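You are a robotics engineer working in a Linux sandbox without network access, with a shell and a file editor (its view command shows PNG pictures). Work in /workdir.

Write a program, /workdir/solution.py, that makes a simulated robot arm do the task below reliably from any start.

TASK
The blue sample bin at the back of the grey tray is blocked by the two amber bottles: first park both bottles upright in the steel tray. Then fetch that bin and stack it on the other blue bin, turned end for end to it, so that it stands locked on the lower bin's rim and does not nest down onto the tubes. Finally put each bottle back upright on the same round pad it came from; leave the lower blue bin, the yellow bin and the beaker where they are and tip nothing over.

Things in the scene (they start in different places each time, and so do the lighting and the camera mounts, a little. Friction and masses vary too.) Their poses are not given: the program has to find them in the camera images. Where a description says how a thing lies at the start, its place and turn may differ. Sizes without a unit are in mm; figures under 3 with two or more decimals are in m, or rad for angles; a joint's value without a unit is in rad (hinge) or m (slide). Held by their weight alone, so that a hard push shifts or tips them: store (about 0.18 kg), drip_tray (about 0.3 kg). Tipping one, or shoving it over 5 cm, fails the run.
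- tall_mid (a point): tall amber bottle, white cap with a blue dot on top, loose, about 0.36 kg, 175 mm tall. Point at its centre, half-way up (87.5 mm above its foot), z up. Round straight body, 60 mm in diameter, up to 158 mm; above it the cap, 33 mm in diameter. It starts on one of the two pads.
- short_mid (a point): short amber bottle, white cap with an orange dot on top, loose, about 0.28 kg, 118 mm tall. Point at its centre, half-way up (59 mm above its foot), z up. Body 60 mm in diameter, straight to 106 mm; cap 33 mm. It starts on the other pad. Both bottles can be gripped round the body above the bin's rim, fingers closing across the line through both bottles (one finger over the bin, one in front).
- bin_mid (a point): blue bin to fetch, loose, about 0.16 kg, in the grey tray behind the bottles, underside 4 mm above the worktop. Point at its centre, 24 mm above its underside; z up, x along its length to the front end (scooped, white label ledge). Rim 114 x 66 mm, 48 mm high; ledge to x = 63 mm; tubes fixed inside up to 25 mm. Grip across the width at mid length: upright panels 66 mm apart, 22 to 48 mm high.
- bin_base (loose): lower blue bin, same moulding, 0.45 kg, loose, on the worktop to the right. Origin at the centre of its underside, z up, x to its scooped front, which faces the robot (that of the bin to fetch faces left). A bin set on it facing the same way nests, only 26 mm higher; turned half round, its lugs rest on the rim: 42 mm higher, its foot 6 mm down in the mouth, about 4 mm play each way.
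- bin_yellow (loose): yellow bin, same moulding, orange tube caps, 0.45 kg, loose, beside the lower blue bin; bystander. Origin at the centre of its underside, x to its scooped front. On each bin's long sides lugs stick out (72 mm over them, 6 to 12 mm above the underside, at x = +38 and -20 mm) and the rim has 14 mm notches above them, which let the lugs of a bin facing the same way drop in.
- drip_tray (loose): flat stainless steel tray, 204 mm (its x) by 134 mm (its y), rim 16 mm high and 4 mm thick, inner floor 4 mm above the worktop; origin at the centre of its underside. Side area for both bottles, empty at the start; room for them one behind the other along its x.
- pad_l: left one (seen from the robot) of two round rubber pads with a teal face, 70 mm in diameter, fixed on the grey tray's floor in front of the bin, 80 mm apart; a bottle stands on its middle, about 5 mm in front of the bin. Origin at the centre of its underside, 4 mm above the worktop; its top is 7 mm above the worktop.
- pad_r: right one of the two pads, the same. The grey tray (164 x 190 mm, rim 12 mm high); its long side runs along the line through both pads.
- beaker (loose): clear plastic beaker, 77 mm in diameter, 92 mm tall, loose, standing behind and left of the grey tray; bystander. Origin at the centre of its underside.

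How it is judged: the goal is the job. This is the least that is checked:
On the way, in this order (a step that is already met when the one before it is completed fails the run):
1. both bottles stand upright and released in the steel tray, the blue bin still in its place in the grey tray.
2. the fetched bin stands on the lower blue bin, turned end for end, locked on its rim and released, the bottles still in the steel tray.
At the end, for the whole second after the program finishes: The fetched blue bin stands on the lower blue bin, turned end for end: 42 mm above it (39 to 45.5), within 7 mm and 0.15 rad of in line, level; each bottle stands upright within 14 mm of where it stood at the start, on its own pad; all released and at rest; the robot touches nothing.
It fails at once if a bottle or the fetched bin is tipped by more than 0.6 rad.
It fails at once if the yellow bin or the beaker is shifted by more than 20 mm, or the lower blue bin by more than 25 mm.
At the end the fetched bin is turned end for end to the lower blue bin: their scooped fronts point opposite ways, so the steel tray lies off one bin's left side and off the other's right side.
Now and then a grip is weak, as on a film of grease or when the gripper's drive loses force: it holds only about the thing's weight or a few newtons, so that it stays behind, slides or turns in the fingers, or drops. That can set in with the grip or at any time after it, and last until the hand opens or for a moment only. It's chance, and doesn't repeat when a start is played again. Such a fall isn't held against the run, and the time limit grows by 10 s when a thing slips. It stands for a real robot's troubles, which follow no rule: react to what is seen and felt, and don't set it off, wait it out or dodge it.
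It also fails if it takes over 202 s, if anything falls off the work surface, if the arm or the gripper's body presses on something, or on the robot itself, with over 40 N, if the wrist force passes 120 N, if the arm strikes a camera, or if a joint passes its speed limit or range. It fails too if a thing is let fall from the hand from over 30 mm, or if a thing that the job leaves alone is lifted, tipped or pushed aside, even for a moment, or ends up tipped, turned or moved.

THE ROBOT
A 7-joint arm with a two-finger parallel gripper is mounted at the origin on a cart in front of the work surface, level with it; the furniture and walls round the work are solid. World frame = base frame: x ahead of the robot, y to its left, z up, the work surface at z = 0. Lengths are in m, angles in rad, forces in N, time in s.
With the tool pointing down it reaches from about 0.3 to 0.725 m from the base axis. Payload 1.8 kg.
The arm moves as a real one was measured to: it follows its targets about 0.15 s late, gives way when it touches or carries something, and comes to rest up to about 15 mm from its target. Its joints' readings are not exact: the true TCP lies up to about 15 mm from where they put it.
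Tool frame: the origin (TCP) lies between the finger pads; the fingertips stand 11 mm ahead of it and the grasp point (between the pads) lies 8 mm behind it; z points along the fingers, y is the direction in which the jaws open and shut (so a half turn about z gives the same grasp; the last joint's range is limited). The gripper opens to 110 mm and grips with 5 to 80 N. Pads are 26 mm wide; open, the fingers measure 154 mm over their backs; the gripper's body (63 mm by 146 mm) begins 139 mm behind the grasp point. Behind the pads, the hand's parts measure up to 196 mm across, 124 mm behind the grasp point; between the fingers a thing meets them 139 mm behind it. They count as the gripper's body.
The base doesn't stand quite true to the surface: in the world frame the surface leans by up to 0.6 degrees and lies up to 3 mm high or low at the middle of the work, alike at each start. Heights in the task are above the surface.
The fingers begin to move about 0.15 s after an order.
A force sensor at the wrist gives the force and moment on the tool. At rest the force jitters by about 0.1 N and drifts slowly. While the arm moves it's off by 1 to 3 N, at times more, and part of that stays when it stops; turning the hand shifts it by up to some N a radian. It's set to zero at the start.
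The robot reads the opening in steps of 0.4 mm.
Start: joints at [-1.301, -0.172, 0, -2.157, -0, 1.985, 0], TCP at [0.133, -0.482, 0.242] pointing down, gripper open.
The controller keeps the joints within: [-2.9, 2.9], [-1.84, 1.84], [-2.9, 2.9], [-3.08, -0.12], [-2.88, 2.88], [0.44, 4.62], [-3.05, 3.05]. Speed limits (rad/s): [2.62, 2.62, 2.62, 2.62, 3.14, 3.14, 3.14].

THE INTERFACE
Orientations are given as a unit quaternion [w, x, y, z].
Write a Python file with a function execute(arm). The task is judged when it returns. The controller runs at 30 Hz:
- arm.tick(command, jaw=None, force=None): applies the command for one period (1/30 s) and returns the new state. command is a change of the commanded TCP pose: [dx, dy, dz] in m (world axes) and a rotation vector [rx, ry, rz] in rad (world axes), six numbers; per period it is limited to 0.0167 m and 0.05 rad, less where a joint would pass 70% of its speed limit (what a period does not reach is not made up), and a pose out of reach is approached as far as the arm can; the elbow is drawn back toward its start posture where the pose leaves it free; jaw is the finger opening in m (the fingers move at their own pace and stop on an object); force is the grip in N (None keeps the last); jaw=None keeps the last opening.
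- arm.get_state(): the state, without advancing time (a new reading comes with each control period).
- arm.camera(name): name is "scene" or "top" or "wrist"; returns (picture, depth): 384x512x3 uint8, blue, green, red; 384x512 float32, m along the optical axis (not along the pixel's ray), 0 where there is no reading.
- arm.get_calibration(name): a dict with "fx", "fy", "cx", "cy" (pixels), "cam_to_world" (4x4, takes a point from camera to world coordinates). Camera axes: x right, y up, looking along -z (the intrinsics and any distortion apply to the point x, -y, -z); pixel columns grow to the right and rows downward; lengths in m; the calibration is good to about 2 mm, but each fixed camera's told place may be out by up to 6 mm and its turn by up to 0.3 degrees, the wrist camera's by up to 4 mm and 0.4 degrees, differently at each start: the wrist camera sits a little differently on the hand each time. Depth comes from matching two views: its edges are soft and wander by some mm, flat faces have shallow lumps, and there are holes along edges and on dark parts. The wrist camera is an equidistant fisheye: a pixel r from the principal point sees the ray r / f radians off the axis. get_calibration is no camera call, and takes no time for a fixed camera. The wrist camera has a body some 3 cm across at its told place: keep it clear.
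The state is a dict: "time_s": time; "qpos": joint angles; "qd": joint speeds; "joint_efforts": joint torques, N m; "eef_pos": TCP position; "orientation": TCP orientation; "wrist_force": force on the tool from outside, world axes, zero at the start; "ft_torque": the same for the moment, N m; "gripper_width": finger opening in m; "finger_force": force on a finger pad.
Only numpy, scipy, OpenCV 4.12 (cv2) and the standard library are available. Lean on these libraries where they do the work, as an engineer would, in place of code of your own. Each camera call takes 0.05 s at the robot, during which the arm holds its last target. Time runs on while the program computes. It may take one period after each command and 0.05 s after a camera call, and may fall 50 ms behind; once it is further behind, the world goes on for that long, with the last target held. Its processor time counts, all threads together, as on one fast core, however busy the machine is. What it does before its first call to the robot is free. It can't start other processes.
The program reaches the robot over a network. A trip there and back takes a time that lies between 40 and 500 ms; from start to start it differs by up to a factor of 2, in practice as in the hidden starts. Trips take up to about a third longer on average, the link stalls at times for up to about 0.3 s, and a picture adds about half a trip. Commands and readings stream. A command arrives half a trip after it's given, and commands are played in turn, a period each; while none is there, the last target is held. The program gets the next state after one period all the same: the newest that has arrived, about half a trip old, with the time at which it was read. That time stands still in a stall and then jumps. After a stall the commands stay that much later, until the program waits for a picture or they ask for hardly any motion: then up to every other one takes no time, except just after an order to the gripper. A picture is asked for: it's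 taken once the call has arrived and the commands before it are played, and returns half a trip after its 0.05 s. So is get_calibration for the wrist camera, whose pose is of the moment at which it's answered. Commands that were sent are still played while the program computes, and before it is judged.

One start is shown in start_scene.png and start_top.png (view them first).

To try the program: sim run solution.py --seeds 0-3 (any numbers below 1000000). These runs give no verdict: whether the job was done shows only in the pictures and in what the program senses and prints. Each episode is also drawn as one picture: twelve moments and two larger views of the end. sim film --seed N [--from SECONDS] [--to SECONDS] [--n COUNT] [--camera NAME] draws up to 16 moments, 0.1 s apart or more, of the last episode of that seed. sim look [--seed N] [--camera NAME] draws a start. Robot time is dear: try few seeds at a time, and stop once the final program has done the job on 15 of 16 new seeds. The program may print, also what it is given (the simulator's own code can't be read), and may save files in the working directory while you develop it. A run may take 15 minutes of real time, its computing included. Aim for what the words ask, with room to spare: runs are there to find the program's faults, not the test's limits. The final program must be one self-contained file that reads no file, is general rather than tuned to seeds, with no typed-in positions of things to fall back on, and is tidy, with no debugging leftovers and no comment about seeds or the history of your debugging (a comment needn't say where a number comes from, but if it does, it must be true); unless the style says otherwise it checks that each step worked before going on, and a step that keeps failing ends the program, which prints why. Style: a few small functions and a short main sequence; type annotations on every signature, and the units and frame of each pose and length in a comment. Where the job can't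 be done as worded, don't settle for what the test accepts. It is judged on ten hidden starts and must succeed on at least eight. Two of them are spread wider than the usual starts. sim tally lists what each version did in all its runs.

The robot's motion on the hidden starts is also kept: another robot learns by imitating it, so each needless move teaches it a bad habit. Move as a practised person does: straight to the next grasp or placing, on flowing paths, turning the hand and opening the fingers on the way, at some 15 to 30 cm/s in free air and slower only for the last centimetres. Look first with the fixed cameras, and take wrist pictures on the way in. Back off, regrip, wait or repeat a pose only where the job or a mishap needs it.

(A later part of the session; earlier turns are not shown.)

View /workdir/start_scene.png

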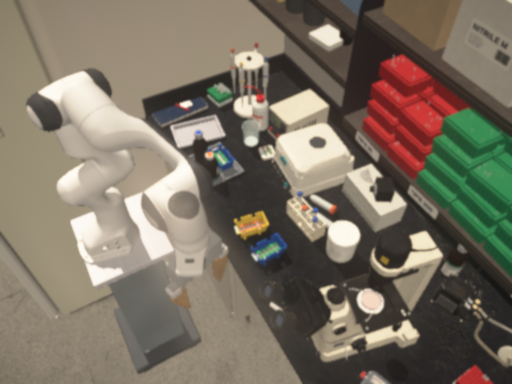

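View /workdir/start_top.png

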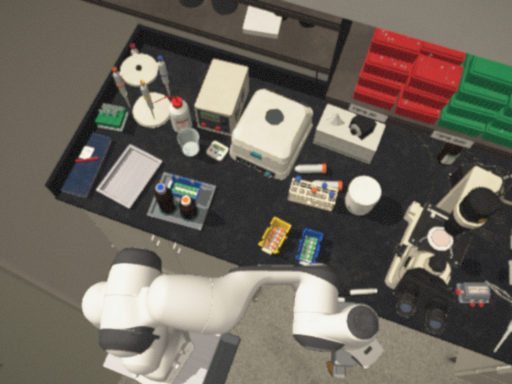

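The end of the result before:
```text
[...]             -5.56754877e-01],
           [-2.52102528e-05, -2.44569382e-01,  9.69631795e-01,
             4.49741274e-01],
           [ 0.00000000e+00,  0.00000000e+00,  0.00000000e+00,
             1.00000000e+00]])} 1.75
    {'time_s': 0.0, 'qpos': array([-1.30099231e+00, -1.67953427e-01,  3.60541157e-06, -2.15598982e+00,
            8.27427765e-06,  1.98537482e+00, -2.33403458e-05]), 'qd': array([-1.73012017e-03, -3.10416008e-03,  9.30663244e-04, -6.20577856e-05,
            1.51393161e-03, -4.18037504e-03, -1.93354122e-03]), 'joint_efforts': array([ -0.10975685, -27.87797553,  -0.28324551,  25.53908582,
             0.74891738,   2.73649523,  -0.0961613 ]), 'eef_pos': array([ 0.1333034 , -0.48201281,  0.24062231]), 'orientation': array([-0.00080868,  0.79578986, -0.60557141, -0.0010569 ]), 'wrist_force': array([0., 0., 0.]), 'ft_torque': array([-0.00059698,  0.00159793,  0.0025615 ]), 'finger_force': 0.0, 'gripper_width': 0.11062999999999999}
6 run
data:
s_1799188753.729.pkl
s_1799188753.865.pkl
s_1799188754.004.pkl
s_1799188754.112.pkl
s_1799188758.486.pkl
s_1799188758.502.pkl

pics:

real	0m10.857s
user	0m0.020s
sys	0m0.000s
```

```bash
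cd /workdir; cat > viz.py <<'E'
import numpy as np, cv2, pickle, glob
def cloud(depth, cal, fish=False):
    v,u=np.mgrid[:384,:512]
    x=(u-cal['cx'])/cal['fx']; y=(v-cal['cy'])/cal['fy']
    if fish:
        r=np.hypot(x,y)+1e-9; s=np.tan(r)/r; x=x*s;y=y*s
    p=np.stack([x*depth,-y*depth,-depth],-1)
    T=cal['cam_to_world']
    return p@T[:3,:3].T+T[:3,3]
def project(P,cal,fish=False):
    T=cal['cam_to_world']; p=(P-T[:3,3])@T[:3,:3]
    x=p[...,0]/-p[...,2]; y=p[...,1]/p[...,2]
    if fish:
        r=np.hypot(x,y)+1e-9; s=np.arctan(r)/r; x=x*s;y=y*s
    return np.stack([x*cal['fx']+cal['cx'],y*cal['fy']+cal['cy']],-1)
def ortho(img,cal,z=0.0,res=0.0015,fish=False):
    X,Y=np.meshgrid(np.arange(0.9,0.2,-res),np.arange(0.6,-0.6,-res),indexing='ij')
    uv=project(np.stack([X,Y,X*0+z],-1),cal,fish).astype(np.float32)
    return cv2.remap(img,uv[...,0],uv[...,1],cv2.INTER_CUBIC)
def hm(z,lo=-0.02,hi=0.2):
    return cv2.applyColorMap(np.clip((z-lo)/(hi-lo)*255,0,255).astype(np.uint8),cv2.COLORMAP_TURBO)
if __name__=='__main__':
    D=[pickle.load(open(f,'rb')) for f in sorted(glob.glob('data/s_*'))]
    o=[ortho(d['top'][0],d['top'][2],0.02) for d in D]
    for im in o:
        for x in np.arange(0.3,0.9,0.1):
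            for y in np.arange(-.5,.6,.1): cv2.circle(im,(int((0.6-y)/.0015),int((0.9-x)/.0015)),1,(0,255,255),-1)
    cv2.imwrite('a.png',np.vstack([np.hstack(o[i:i+2]) for i in (0,2,4)]))
    d=D[0];r=[]
    for n,sl in (('top',np.s_[110:290,80:350]),('scene',np.s_[100:280,100:370])):
        P=cloud(d[n][1],d[n][2]); h=hm(P[...,2]); h[d[n][1]==0]=0
        r.append(cv2.resize(np.hstack([d[n][0][sl],h[sl]]),None,fx=3,fy=3,interpolation=cv2.INTER_NEAREST))
    cv2.imwrite('b.png',np.vstack(r))
    cv2.imwrite('c.png',np.hstack([d['wrist'][0],hm(d['wrist'][1],0,0.5)]))
E
python3 viz.py
```

View /workdir/a.png

View /workdir/b.png

View /workdir/c.png

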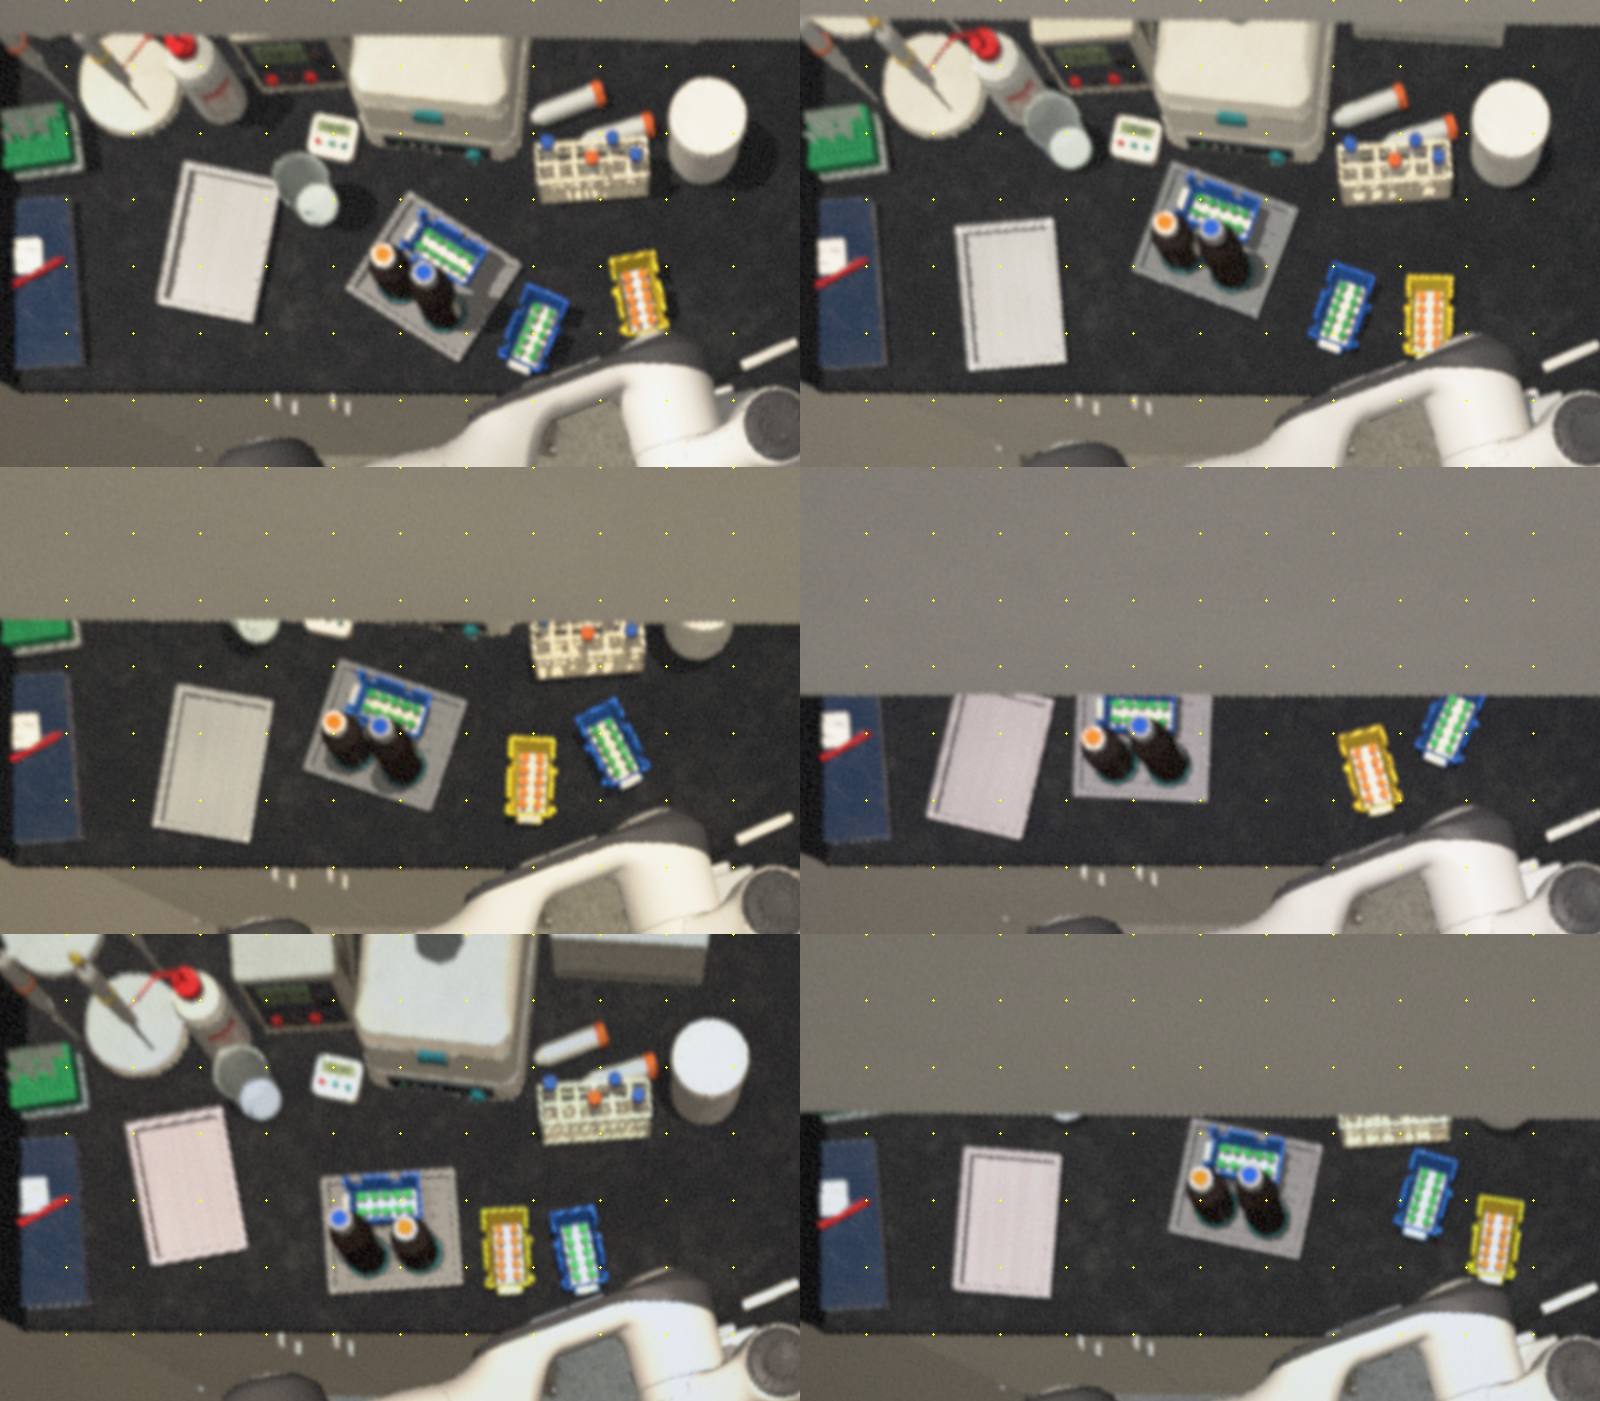

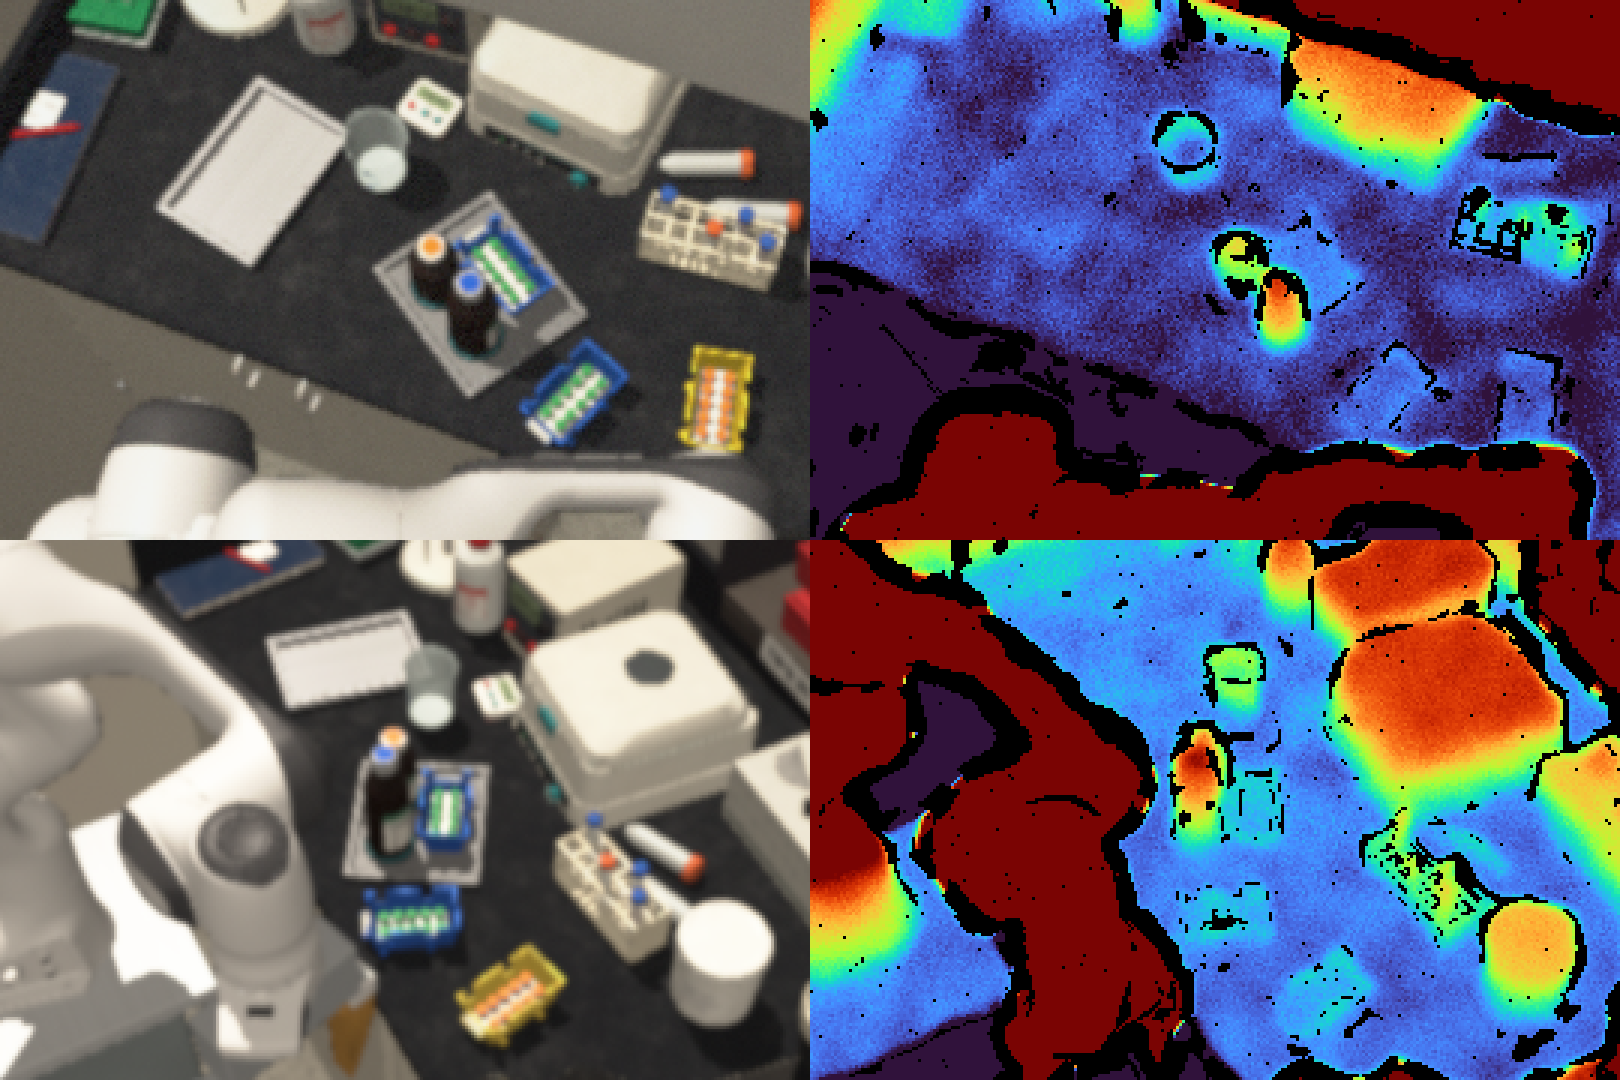

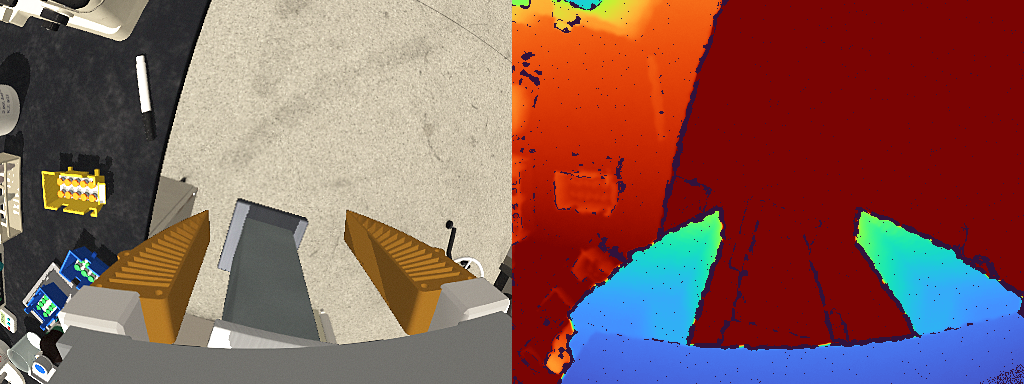

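```bash
cd /workdir; cat > v2.py <<'E'
from viz import *
from scipy.spatial.transform import Rotation as R
D=[pickle.load(open(f,'rb')) for f in sorted(glob.glob('data/s_*'))]
rows=[]
for d in (D[0],D[3],D[2]):
    P=cloud(d['top'][1],d['top'][2]); h=hm(P[...,2],0,1.7); h[d['top'][1]==0]=0
    rows.append(np.hstack([d['top'][0],h,d['scene'][0]]))
    print(P[5:200:20,300].round(3))
cv2.imwrite('a.png',np.vstack(rows))
d=D[0]; s=d['state']; Rm=R.from_quat(s['orientation'],scalar_first=True).as_matrix()
T=np.eye(4);T[:3,:3]=Rm;T[:3,3]=s['eef_pos']; print(T.round(3)); print((np.linalg.inv(T)@d['wrist'][2]['cam_to_world']).round(4))
E
python3 v2.py
```

View /workdir/a.png

```text
[[-0.032 -0.333  1.656]
 [-0.033 -0.333  1.653]
 [-0.033 -0.333  1.65 ]
 [-0.033 -0.334  1.645]
 [-0.033 -0.334  1.641]
 [-0.033 -0.335  1.635]
 [-0.032 -0.335  1.627]
 [ 0.749 -0.182  0.115]
 [ 0.724 -0.199  0.011]
 [ 0.636 -0.227  0.037]]
[[-0.061 -0.345  1.701]
 [-0.061 -0.345  1.701]
 [-0.03  -0.336  1.659]
 [-0.061 -0.345  1.701]
 [-0.061 -0.345  1.701]
 [-0.033 -0.338  1.654]
 [-0.034 -0.338  1.651]
 [-0.034 -0.339  1.647]
 [-0.034 -0.339  1.641]
 [-0.033 -0.34   1.634]]
[[-0.063 -0.336  1.677]
 [-0.03  -0.328  1.636]
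 [-0.031 -0.329  1.635]
 [-0.063 -0.336  1.677]
 [-0.034 -0.33   1.633]
 [-0.037 -0.331  1.633]
 [-0.038 -0.331  1.632]
 [-0.038 -0.332  1.627]
 [-0.038 -0.332  1.623]
 [-0.063 -0.336  1.677]]
[[ 0.267 -0.964 -0.001  0.133]
 [-0.964 -0.267  0.003 -0.482]
 [-0.003  0.    -1.     0.241]
 [ 0.     0.     0.     1.   ]]
[[ 3.000e-04  9.703e-01  2.420e-01  8.180e-02]
 [ 1.000e+00 -3.000e-04 -0.000e+00 -1.740e-02]
 [ 0.000e+00  2.420e-01 -9.703e-01 -2.093e-01]
 [ 0.000e+00  0.000e+00  0.000e+00  1.000e+00]]
```

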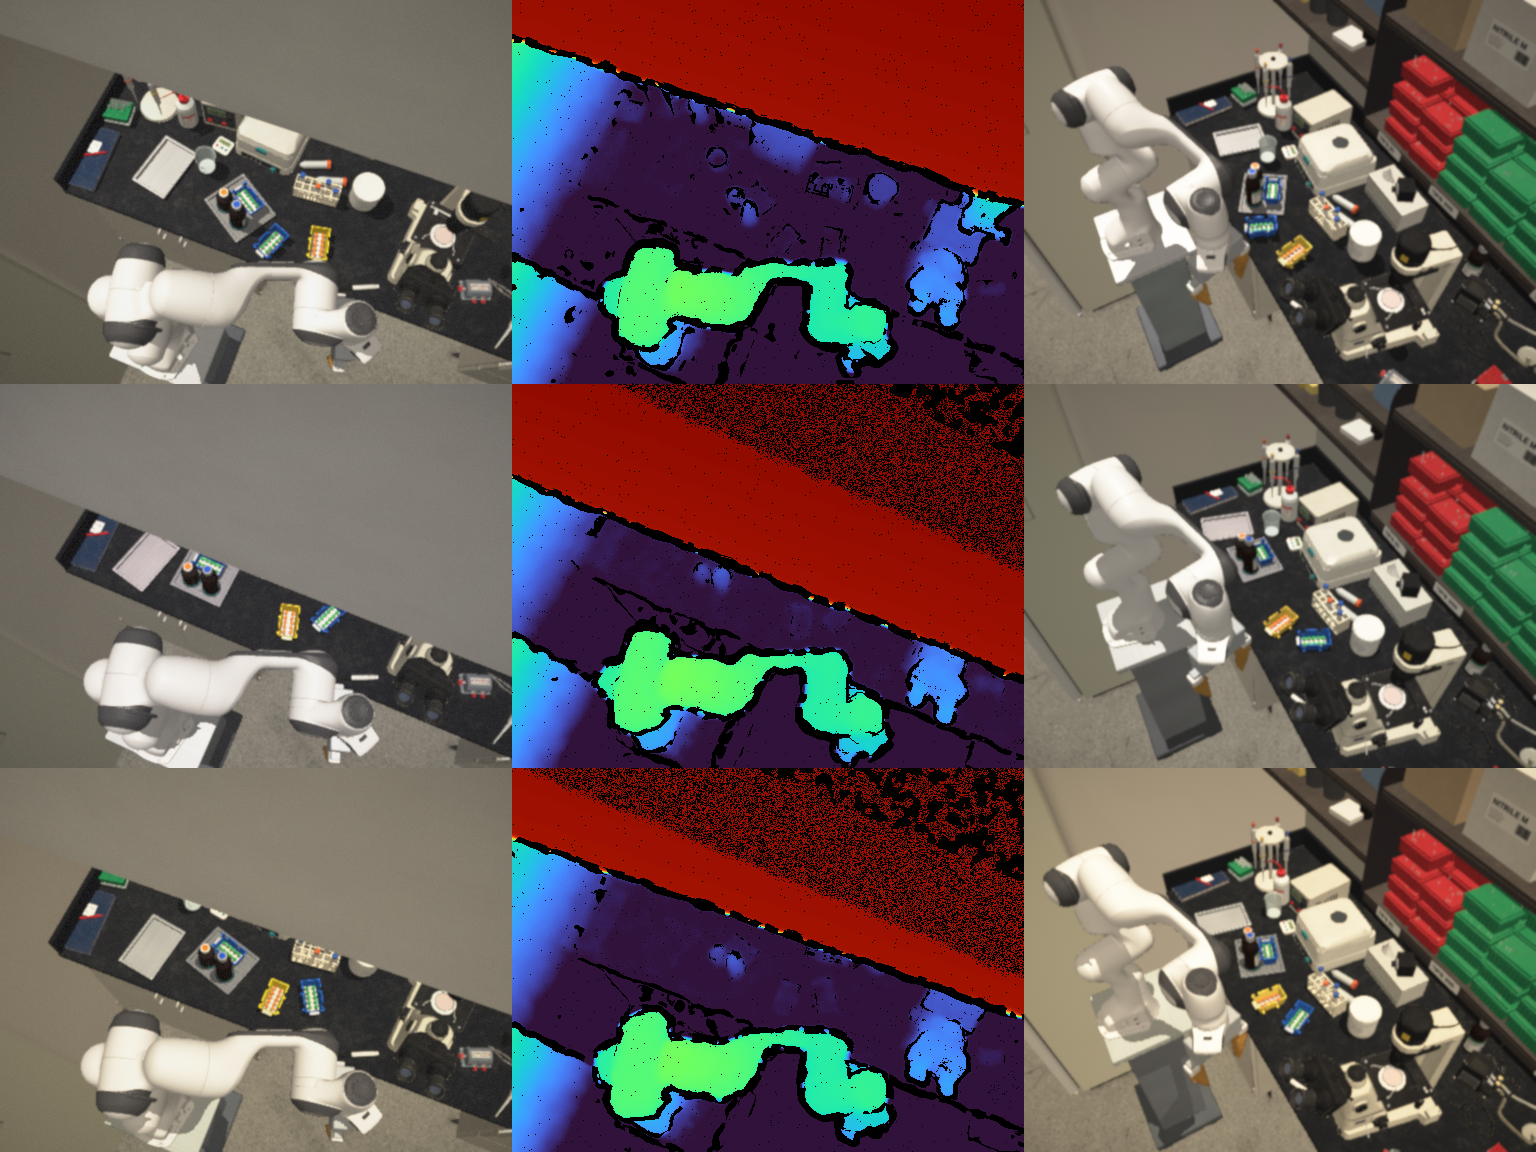

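```bash
cd /workdir; cat > v3.py <<'E'
from viz import *
D=[pickle.load(open(f,'rb')) for f in sorted(glob.glob('data/s_*'))]
rows=[]
for d in D:
    r=[]
    for n,sl in (('top',np.s_[140:280,90:340]),('scene',np.s_[115:280,150:320])):
        im=d[n][0]; hsv=cv2.cvtColor(im,cv2.COLOR_BGR2HSV)
        m=np.zeros_like(im)
        m[cv2.inRange(hsv,(0,0,130),(180,50,255))>0]=(128,128,128)
        m[cv2.inRange(hsv,(100,110,60),(125,255,255))>0]=(255,0,0)
        m[cv2.inRange(hsv,(100,90,160),(125,255,255))>0]=(255,255,0)
        m[cv2.inRange(hsv,(5,100,150),(20,255,255))>0]=(0,128,255)
        m[cv2.inRange(hsv,(50,60,80),(85,255,255))>0]=(0,255,0)
        x=np.hstack([im[sl],m[sl]]); x=np.pad(x,((0,165-x.shape[0]),(0,0),(0,0)))
        r.append(x)
    rows.append(np.hstack(r))
cv2.imwrite('a.png',cv2.resize(np.vstack(rows),None,fx=2,fy=2,interpolation=cv2.INTER_NEAREST))
E
python3 v3.py
```

View /workdir/a.png

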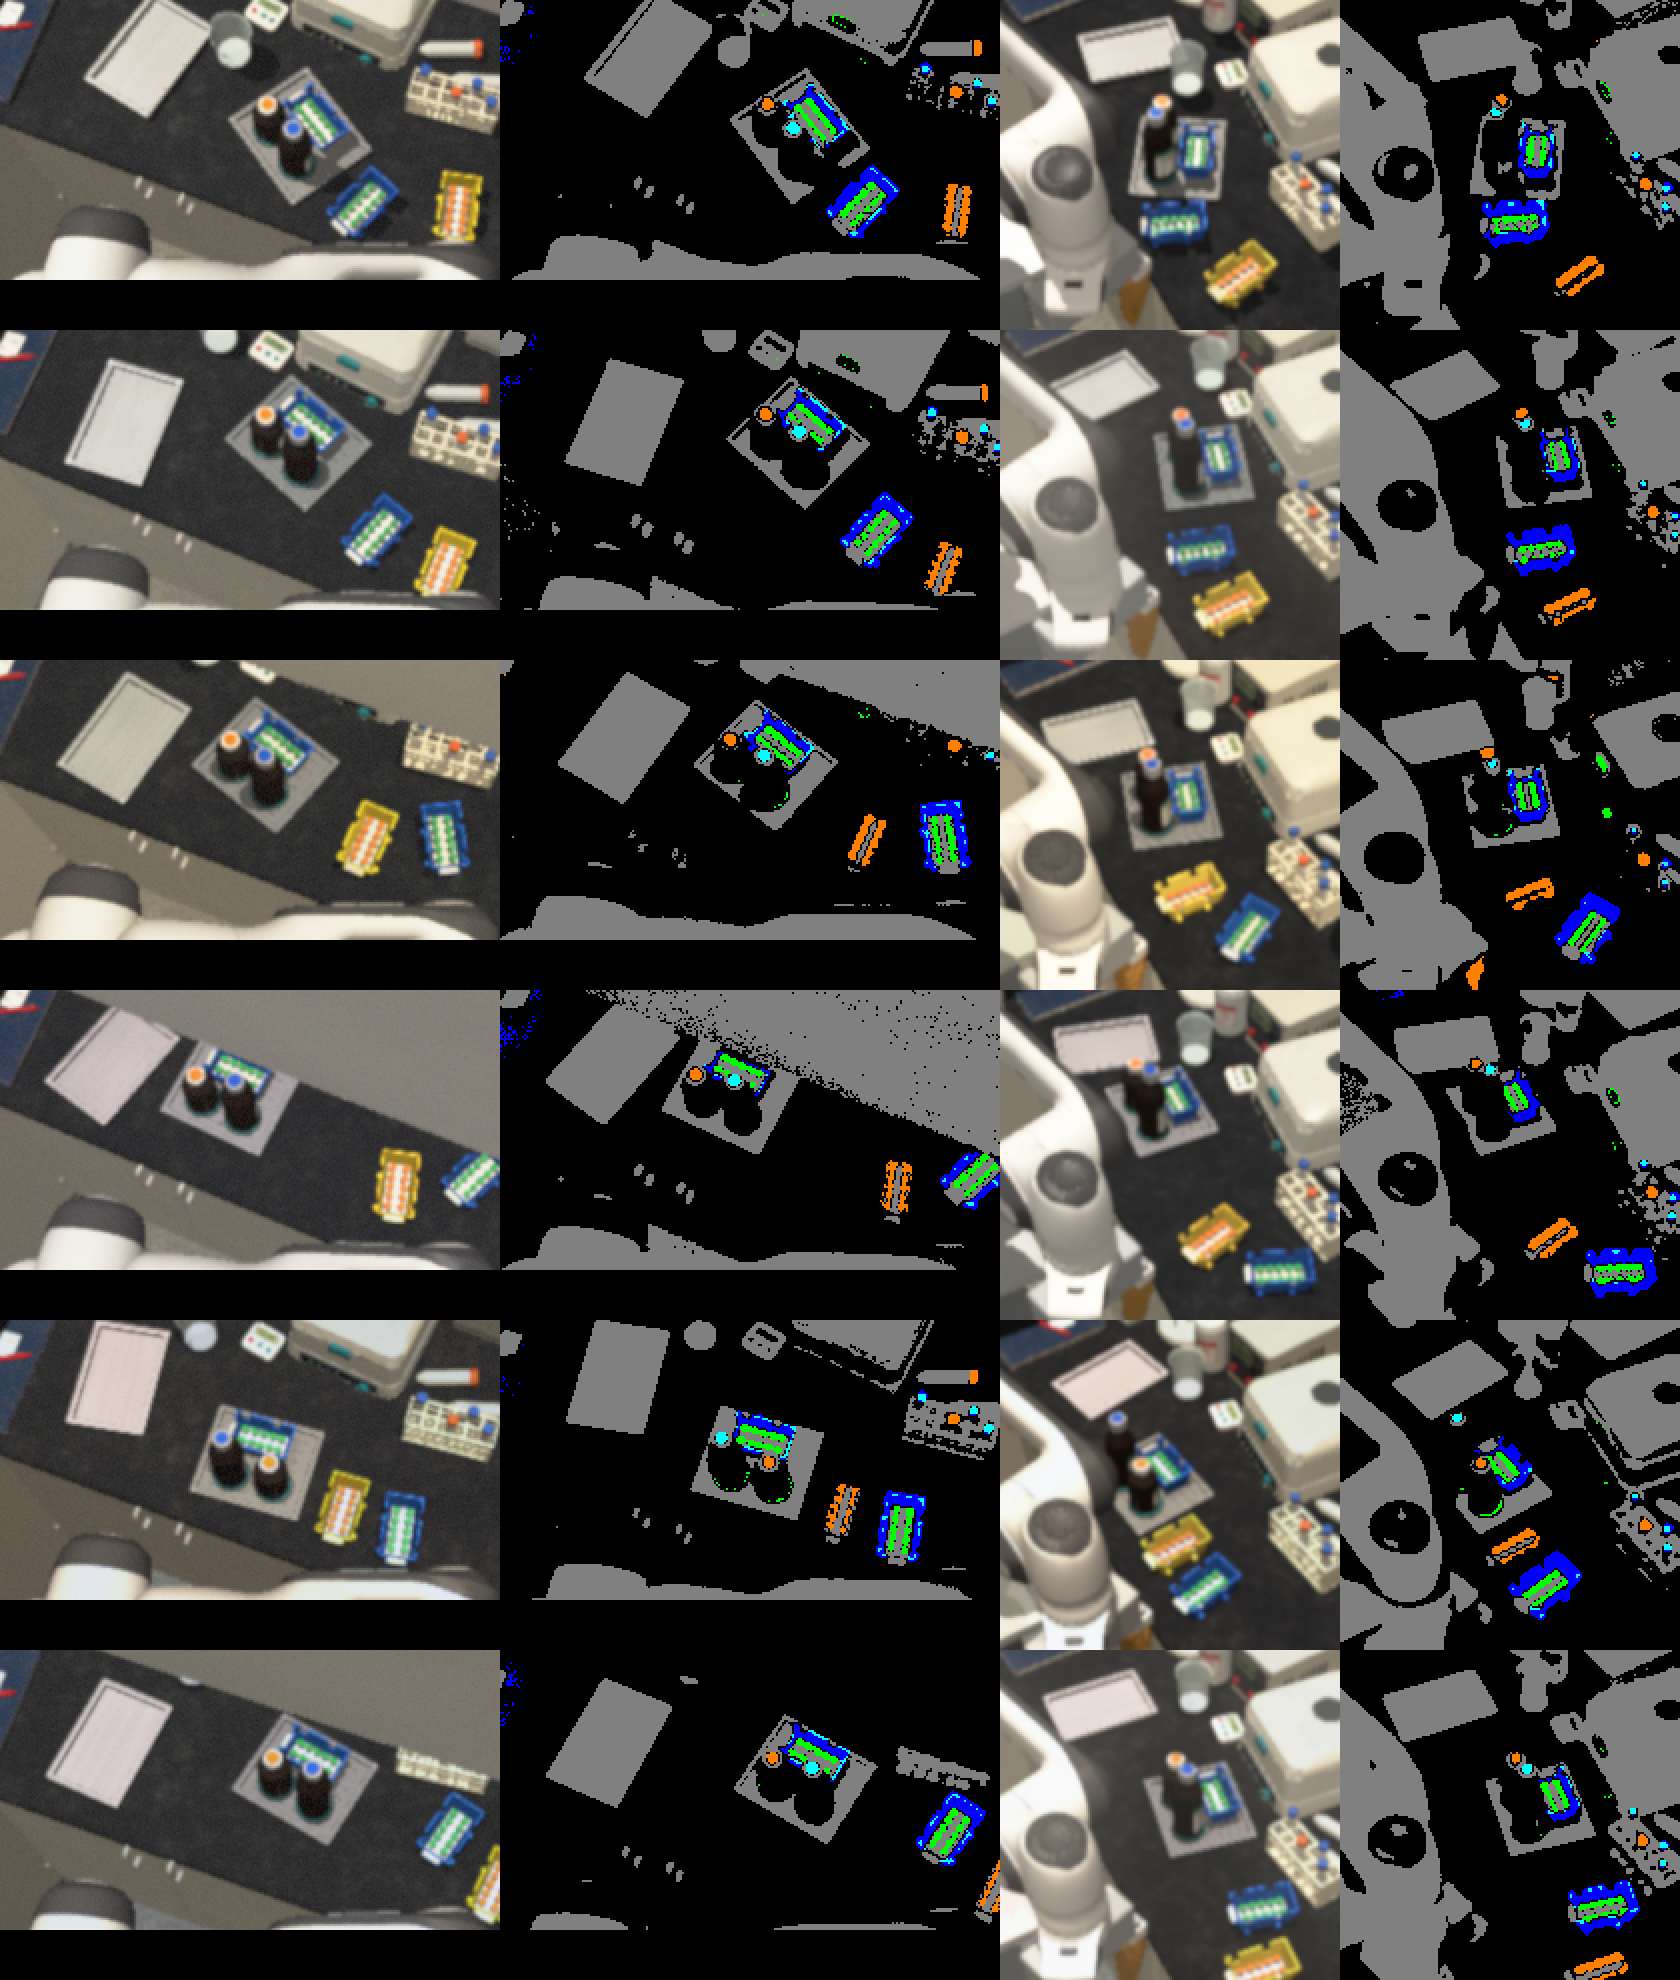

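```bash
cd /workdir; cat > probe1.py <<'E'
import numpy as np, pickle, time, cv2
from scipy.spatial.transform import Rotation as R
def onplane(uv,cal,z):
    T=cal['cam_to_world']; d=np.stack([(uv[:,0]-cal['cx'])/cal['fx'],-(uv[:,1]-cal['cy'])/cal['fy'],-np.ones(len(uv))],-1)@T[:3,:3].T
    return T[:3,3]+d*((z-T[2,3])/d[:,2:])
def blobs(m,a):
    n,l,s,c=cv2.connectedComponentsWithStats(m); return c[1:][s[1:,4]>=a]
def down(y): return R.from_euler('z',y)*R.from_euler('x',np.pi)
def execute(arm):
    d={'state':arm.get_state()}
    for n in ('top','scene','wrist'): d[n]=arm.camera(n)+(arm.get_calibration(n),)
    im,_,cal=d['scene']; hsv=cv2.cvtColor(im,cv2.COLOR_BGR2HSV)
    g=cv2.morphologyEx(cv2.inRange(hsv,(50,60,80),(85,255,255)),cv2.MORPH_CLOSE,np.ones((7,7)))
    B=onplane(blobs(g,60),cal,.025); B=B[(B[:,0]<.7)&(abs(B[:,1])<.45)]; B=B[np.argsort(B[:,1])]; print(B)
    base,src=B[0],B[-1]
    s=arm.get_state(); cur=np.r_[s['eef_pos'],-1.301]; log=[]; pics=[]
    def tick(p,jaw=None):
        nonlocal cur
        dl=p-cur; s=arm.tick([*dl[:3],0,0,dl[3]],jaw); cur=p.copy(); log.append((cur,s))
    def go(p,hold=25,jaw=None):
        p=np.array(p);a=cur.copy(); T=max(np.linalg.norm(p[:3]-a[:3])/.17,abs(p[3]-a[3])/.7,.7); n=int(T*30)
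        for t in np.arange(1,n+1)/n: tick(a+(p-a)*t**3*(10-15*t+6*t*t),jaw)
        for i in range(hold): tick(p)
        pics.append(arm.camera('wrist')+(arm.get_state(),arm.get_calibration('wrist'),len(log)))
        print(np.round(p,3),np.round((arm.get_state()['eef_pos']-p[:3])*1000,1),(R.from_quat(arm.get_state()['orientation'],scalar_first=True)*down(p[3]).inv()).as_rotvec().round(4))
    h=np.pi/2
    go([base[0],base[1],.24,0])
    go([base[0],base[1],.11,0])
    go([base[0]-.06,base[1],.11,0],jaw=.066)
    go([base[0],base[1],.11,0],jaw=.09)
    go([base[0],base[1],.24,h],jaw=.11)
    go([src[0]-.068,src[1]+.04,.24,h])
    go([src[0]-.068,src[1]-.04,.24,h])
    go([src[0]-.068,src[1],.24,0])
    go([.48,.31,.24,h/2])
    go([src[0]-.068,src[1]+.04,.24,h])
    d['log']=log;d['pics']=pics
    pickle.dump(d,open(f'/workdir/data/p_{time.time():.3f}.pkl','wb'))
E
sim run probe1.py --seeds 6-8
```

```text
seed 6: ran (34.25 s, 0.05 s of it while the program computed)
  peaks (forces smoothed over 0.04 s; joint_speed as a share of its limit): {'wrist_N': 3.18, 'joint_speed': 0.57}
  printed:
    [[ 0.43529703 -0.23556687  0.025     ]
     [ 0.5571245   0.10226408  0.025     ]]
    [ 0.435 -0.236  0.24   0.   ] [-2.6  4.4 -0.5] [ 0.0119 -0.0002 -0.014 ]
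    [ 0.435 -0.236  0.11   0.   ] [-0.1  3.2 -1.9] [0.0208 0.0069 0.0039]
    [ 0.375 -0.236  0.11   0.   ] [-1.4  3.2 -0.2] [ 0.0207  0.0183 -0.0194]
    [ 0.435 -0.236  0.11   0.   ] [-1.   3.1 -1.9] [ 0.0147 -0.0029  0.0173]
    [ 0.435 -0.236  0.24   1.571] [ 4.8  0.8 -4. ] [ 0.0059 -0.0134 -0.0184]
    [0.489 0.142 0.24  1.571] [-3.6  2.5 -1.1] [0.0159 0.0027 0.0187]
    [0.489 0.062 0.24  1.571] [ 5.1  4.3 -1.6] [ 0.0131  0.0034 -0.0116]
    [0.489 0.102 0.24  0.   ] [-1.3  0.9 -1.9] [0.007  0.0037 0.0211]
    [0.48  0.31  0.24  0.785] [ 1.3  4.8 -2.2] [ 0.0193 -0.0109 -0.0168]
    [0.489 0.142 0.24  1.571] [ 1.5  2.8 -1. ] [ 0.0043  0.0147 -0.0169]
seed 7: ran (36.77 s)
  peaks (forces smoothed over 0.04 s; joint_speed as a share of its limit): {'wrist_N': 3.31, 'joint_speed': 0.47}
  printed:
    [[ 0.50450274 -0.29720986  0.025     ]
     [ 0.49846999  0.16871274  0.025     ]]
    [ 0.505 -0.297  0.24   0.   ] [ 3.5  0.2 -1.9] [-0.0032 -0.021  -0.0169]
    [ 0.505 -0.297  0.11   0.   ] [ 0.1  1.6 -2. ] [ 0.0142  0.0096 -0.0099]
    [ 0.445 -0.297  0.11   0.   ] [-3.7 -1.4 -0.6] [ 0.0037  0.0275 -0.0108]
    [ 0.505 -0.297  0.11   0.   ] [ 0.6 -3.1 -2.5] [-0.0107 -0.0082  0.0239]
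    [ 0.505 -0.297  0.24   1.571] [ 2.1 -4.8 -4.5] [-0.0158 -0.002  -0.0128]
    [0.43  0.209 0.24  1.571] [-8.6 -0.4 -0.6] [0.0074 0.0212 0.0182]
    [0.43  0.129 0.24  1.571] [-0.8  3.4 -0.2] [ 0.0075  0.0195 -0.008 ]
    [0.43  0.169 0.24  0.   ] [-6.5 -3.  -0.3] [-0.0042  0.0121  0.0213]
    [0.48  0.31  0.24  0.785] [ 1.7  5.4 -2.7] [ 0.0197 -0.0092 -0.0169]
    [0.43  0.209 0.24  1.571] [-1.3  0.4  0.2] [-0.0039  0.0172 -0.0173]
seed 8: ran (35.79 s)
  peaks (forces smoothed over 0.04 s; joint_speed as a share of its limit): {'wrist_N': 2.95, 'joint_speed': 0.54}
  printed:
    [[ 0.52767646 -0.10845617  0.025     ]
     [ 0.5067028   0.06702565  0.025     ]]
    [ 0.528 -0.108  0.24   0.   ] [-1.1  3.1 -0.8] [ 0.0088 -0.0074 -0.0151]
    [ 0.528 -0.108  0.11   0.   ] [-1.7  2.6 -2.5] [0.0154 0.0155 0.0041]
    [ 0.468 -0.108  0.11   0.   ] [-3.  -1.1 -0. ] [-0.0018  0.0258 -0.0111]
    [ 0.528 -0.108  0.11   0.   ] [ 1.1 -0.2 -2.7] [ 0.0016 -0.0076  0.013 ]
    [ 0.528 -0.108  0.24   1.571] [ 4.1 -1.6 -4.3] [-0.0062 -0.0094 -0.0148]
    [0.439 0.107 0.24  1.571] [ 1.2  1.1 -0.2] [0.0041 0.0107 0.021 ]
    [0.439 0.027 0.24  1.571] [ 2.6  2.9 -1.1] [ 0.0132  0.0122 -0.0186]
    [0.439 0.067 0.24  0.   ] [-1.3 -0.3 -1.7] [0.0012 0.0118 0.0213]
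    [0.48  0.31  0.24  0.785] [ 1.4  4.8 -2.4] [ 0.0188 -0.0108 -0.0168]
    [0.439 0.107 0.24  1.571] [-1.9  3.5  0.3] [ 0.0074  0.0191 -0.0159]
seed 6 drawn, picture: /workdir/pics/film_9_6.png
seed 7 drawn, picture: /workdir/pics/film_9_7.png
seed 8 drawn, picture: /workdir/pics/film_9_8.png
3 run
```

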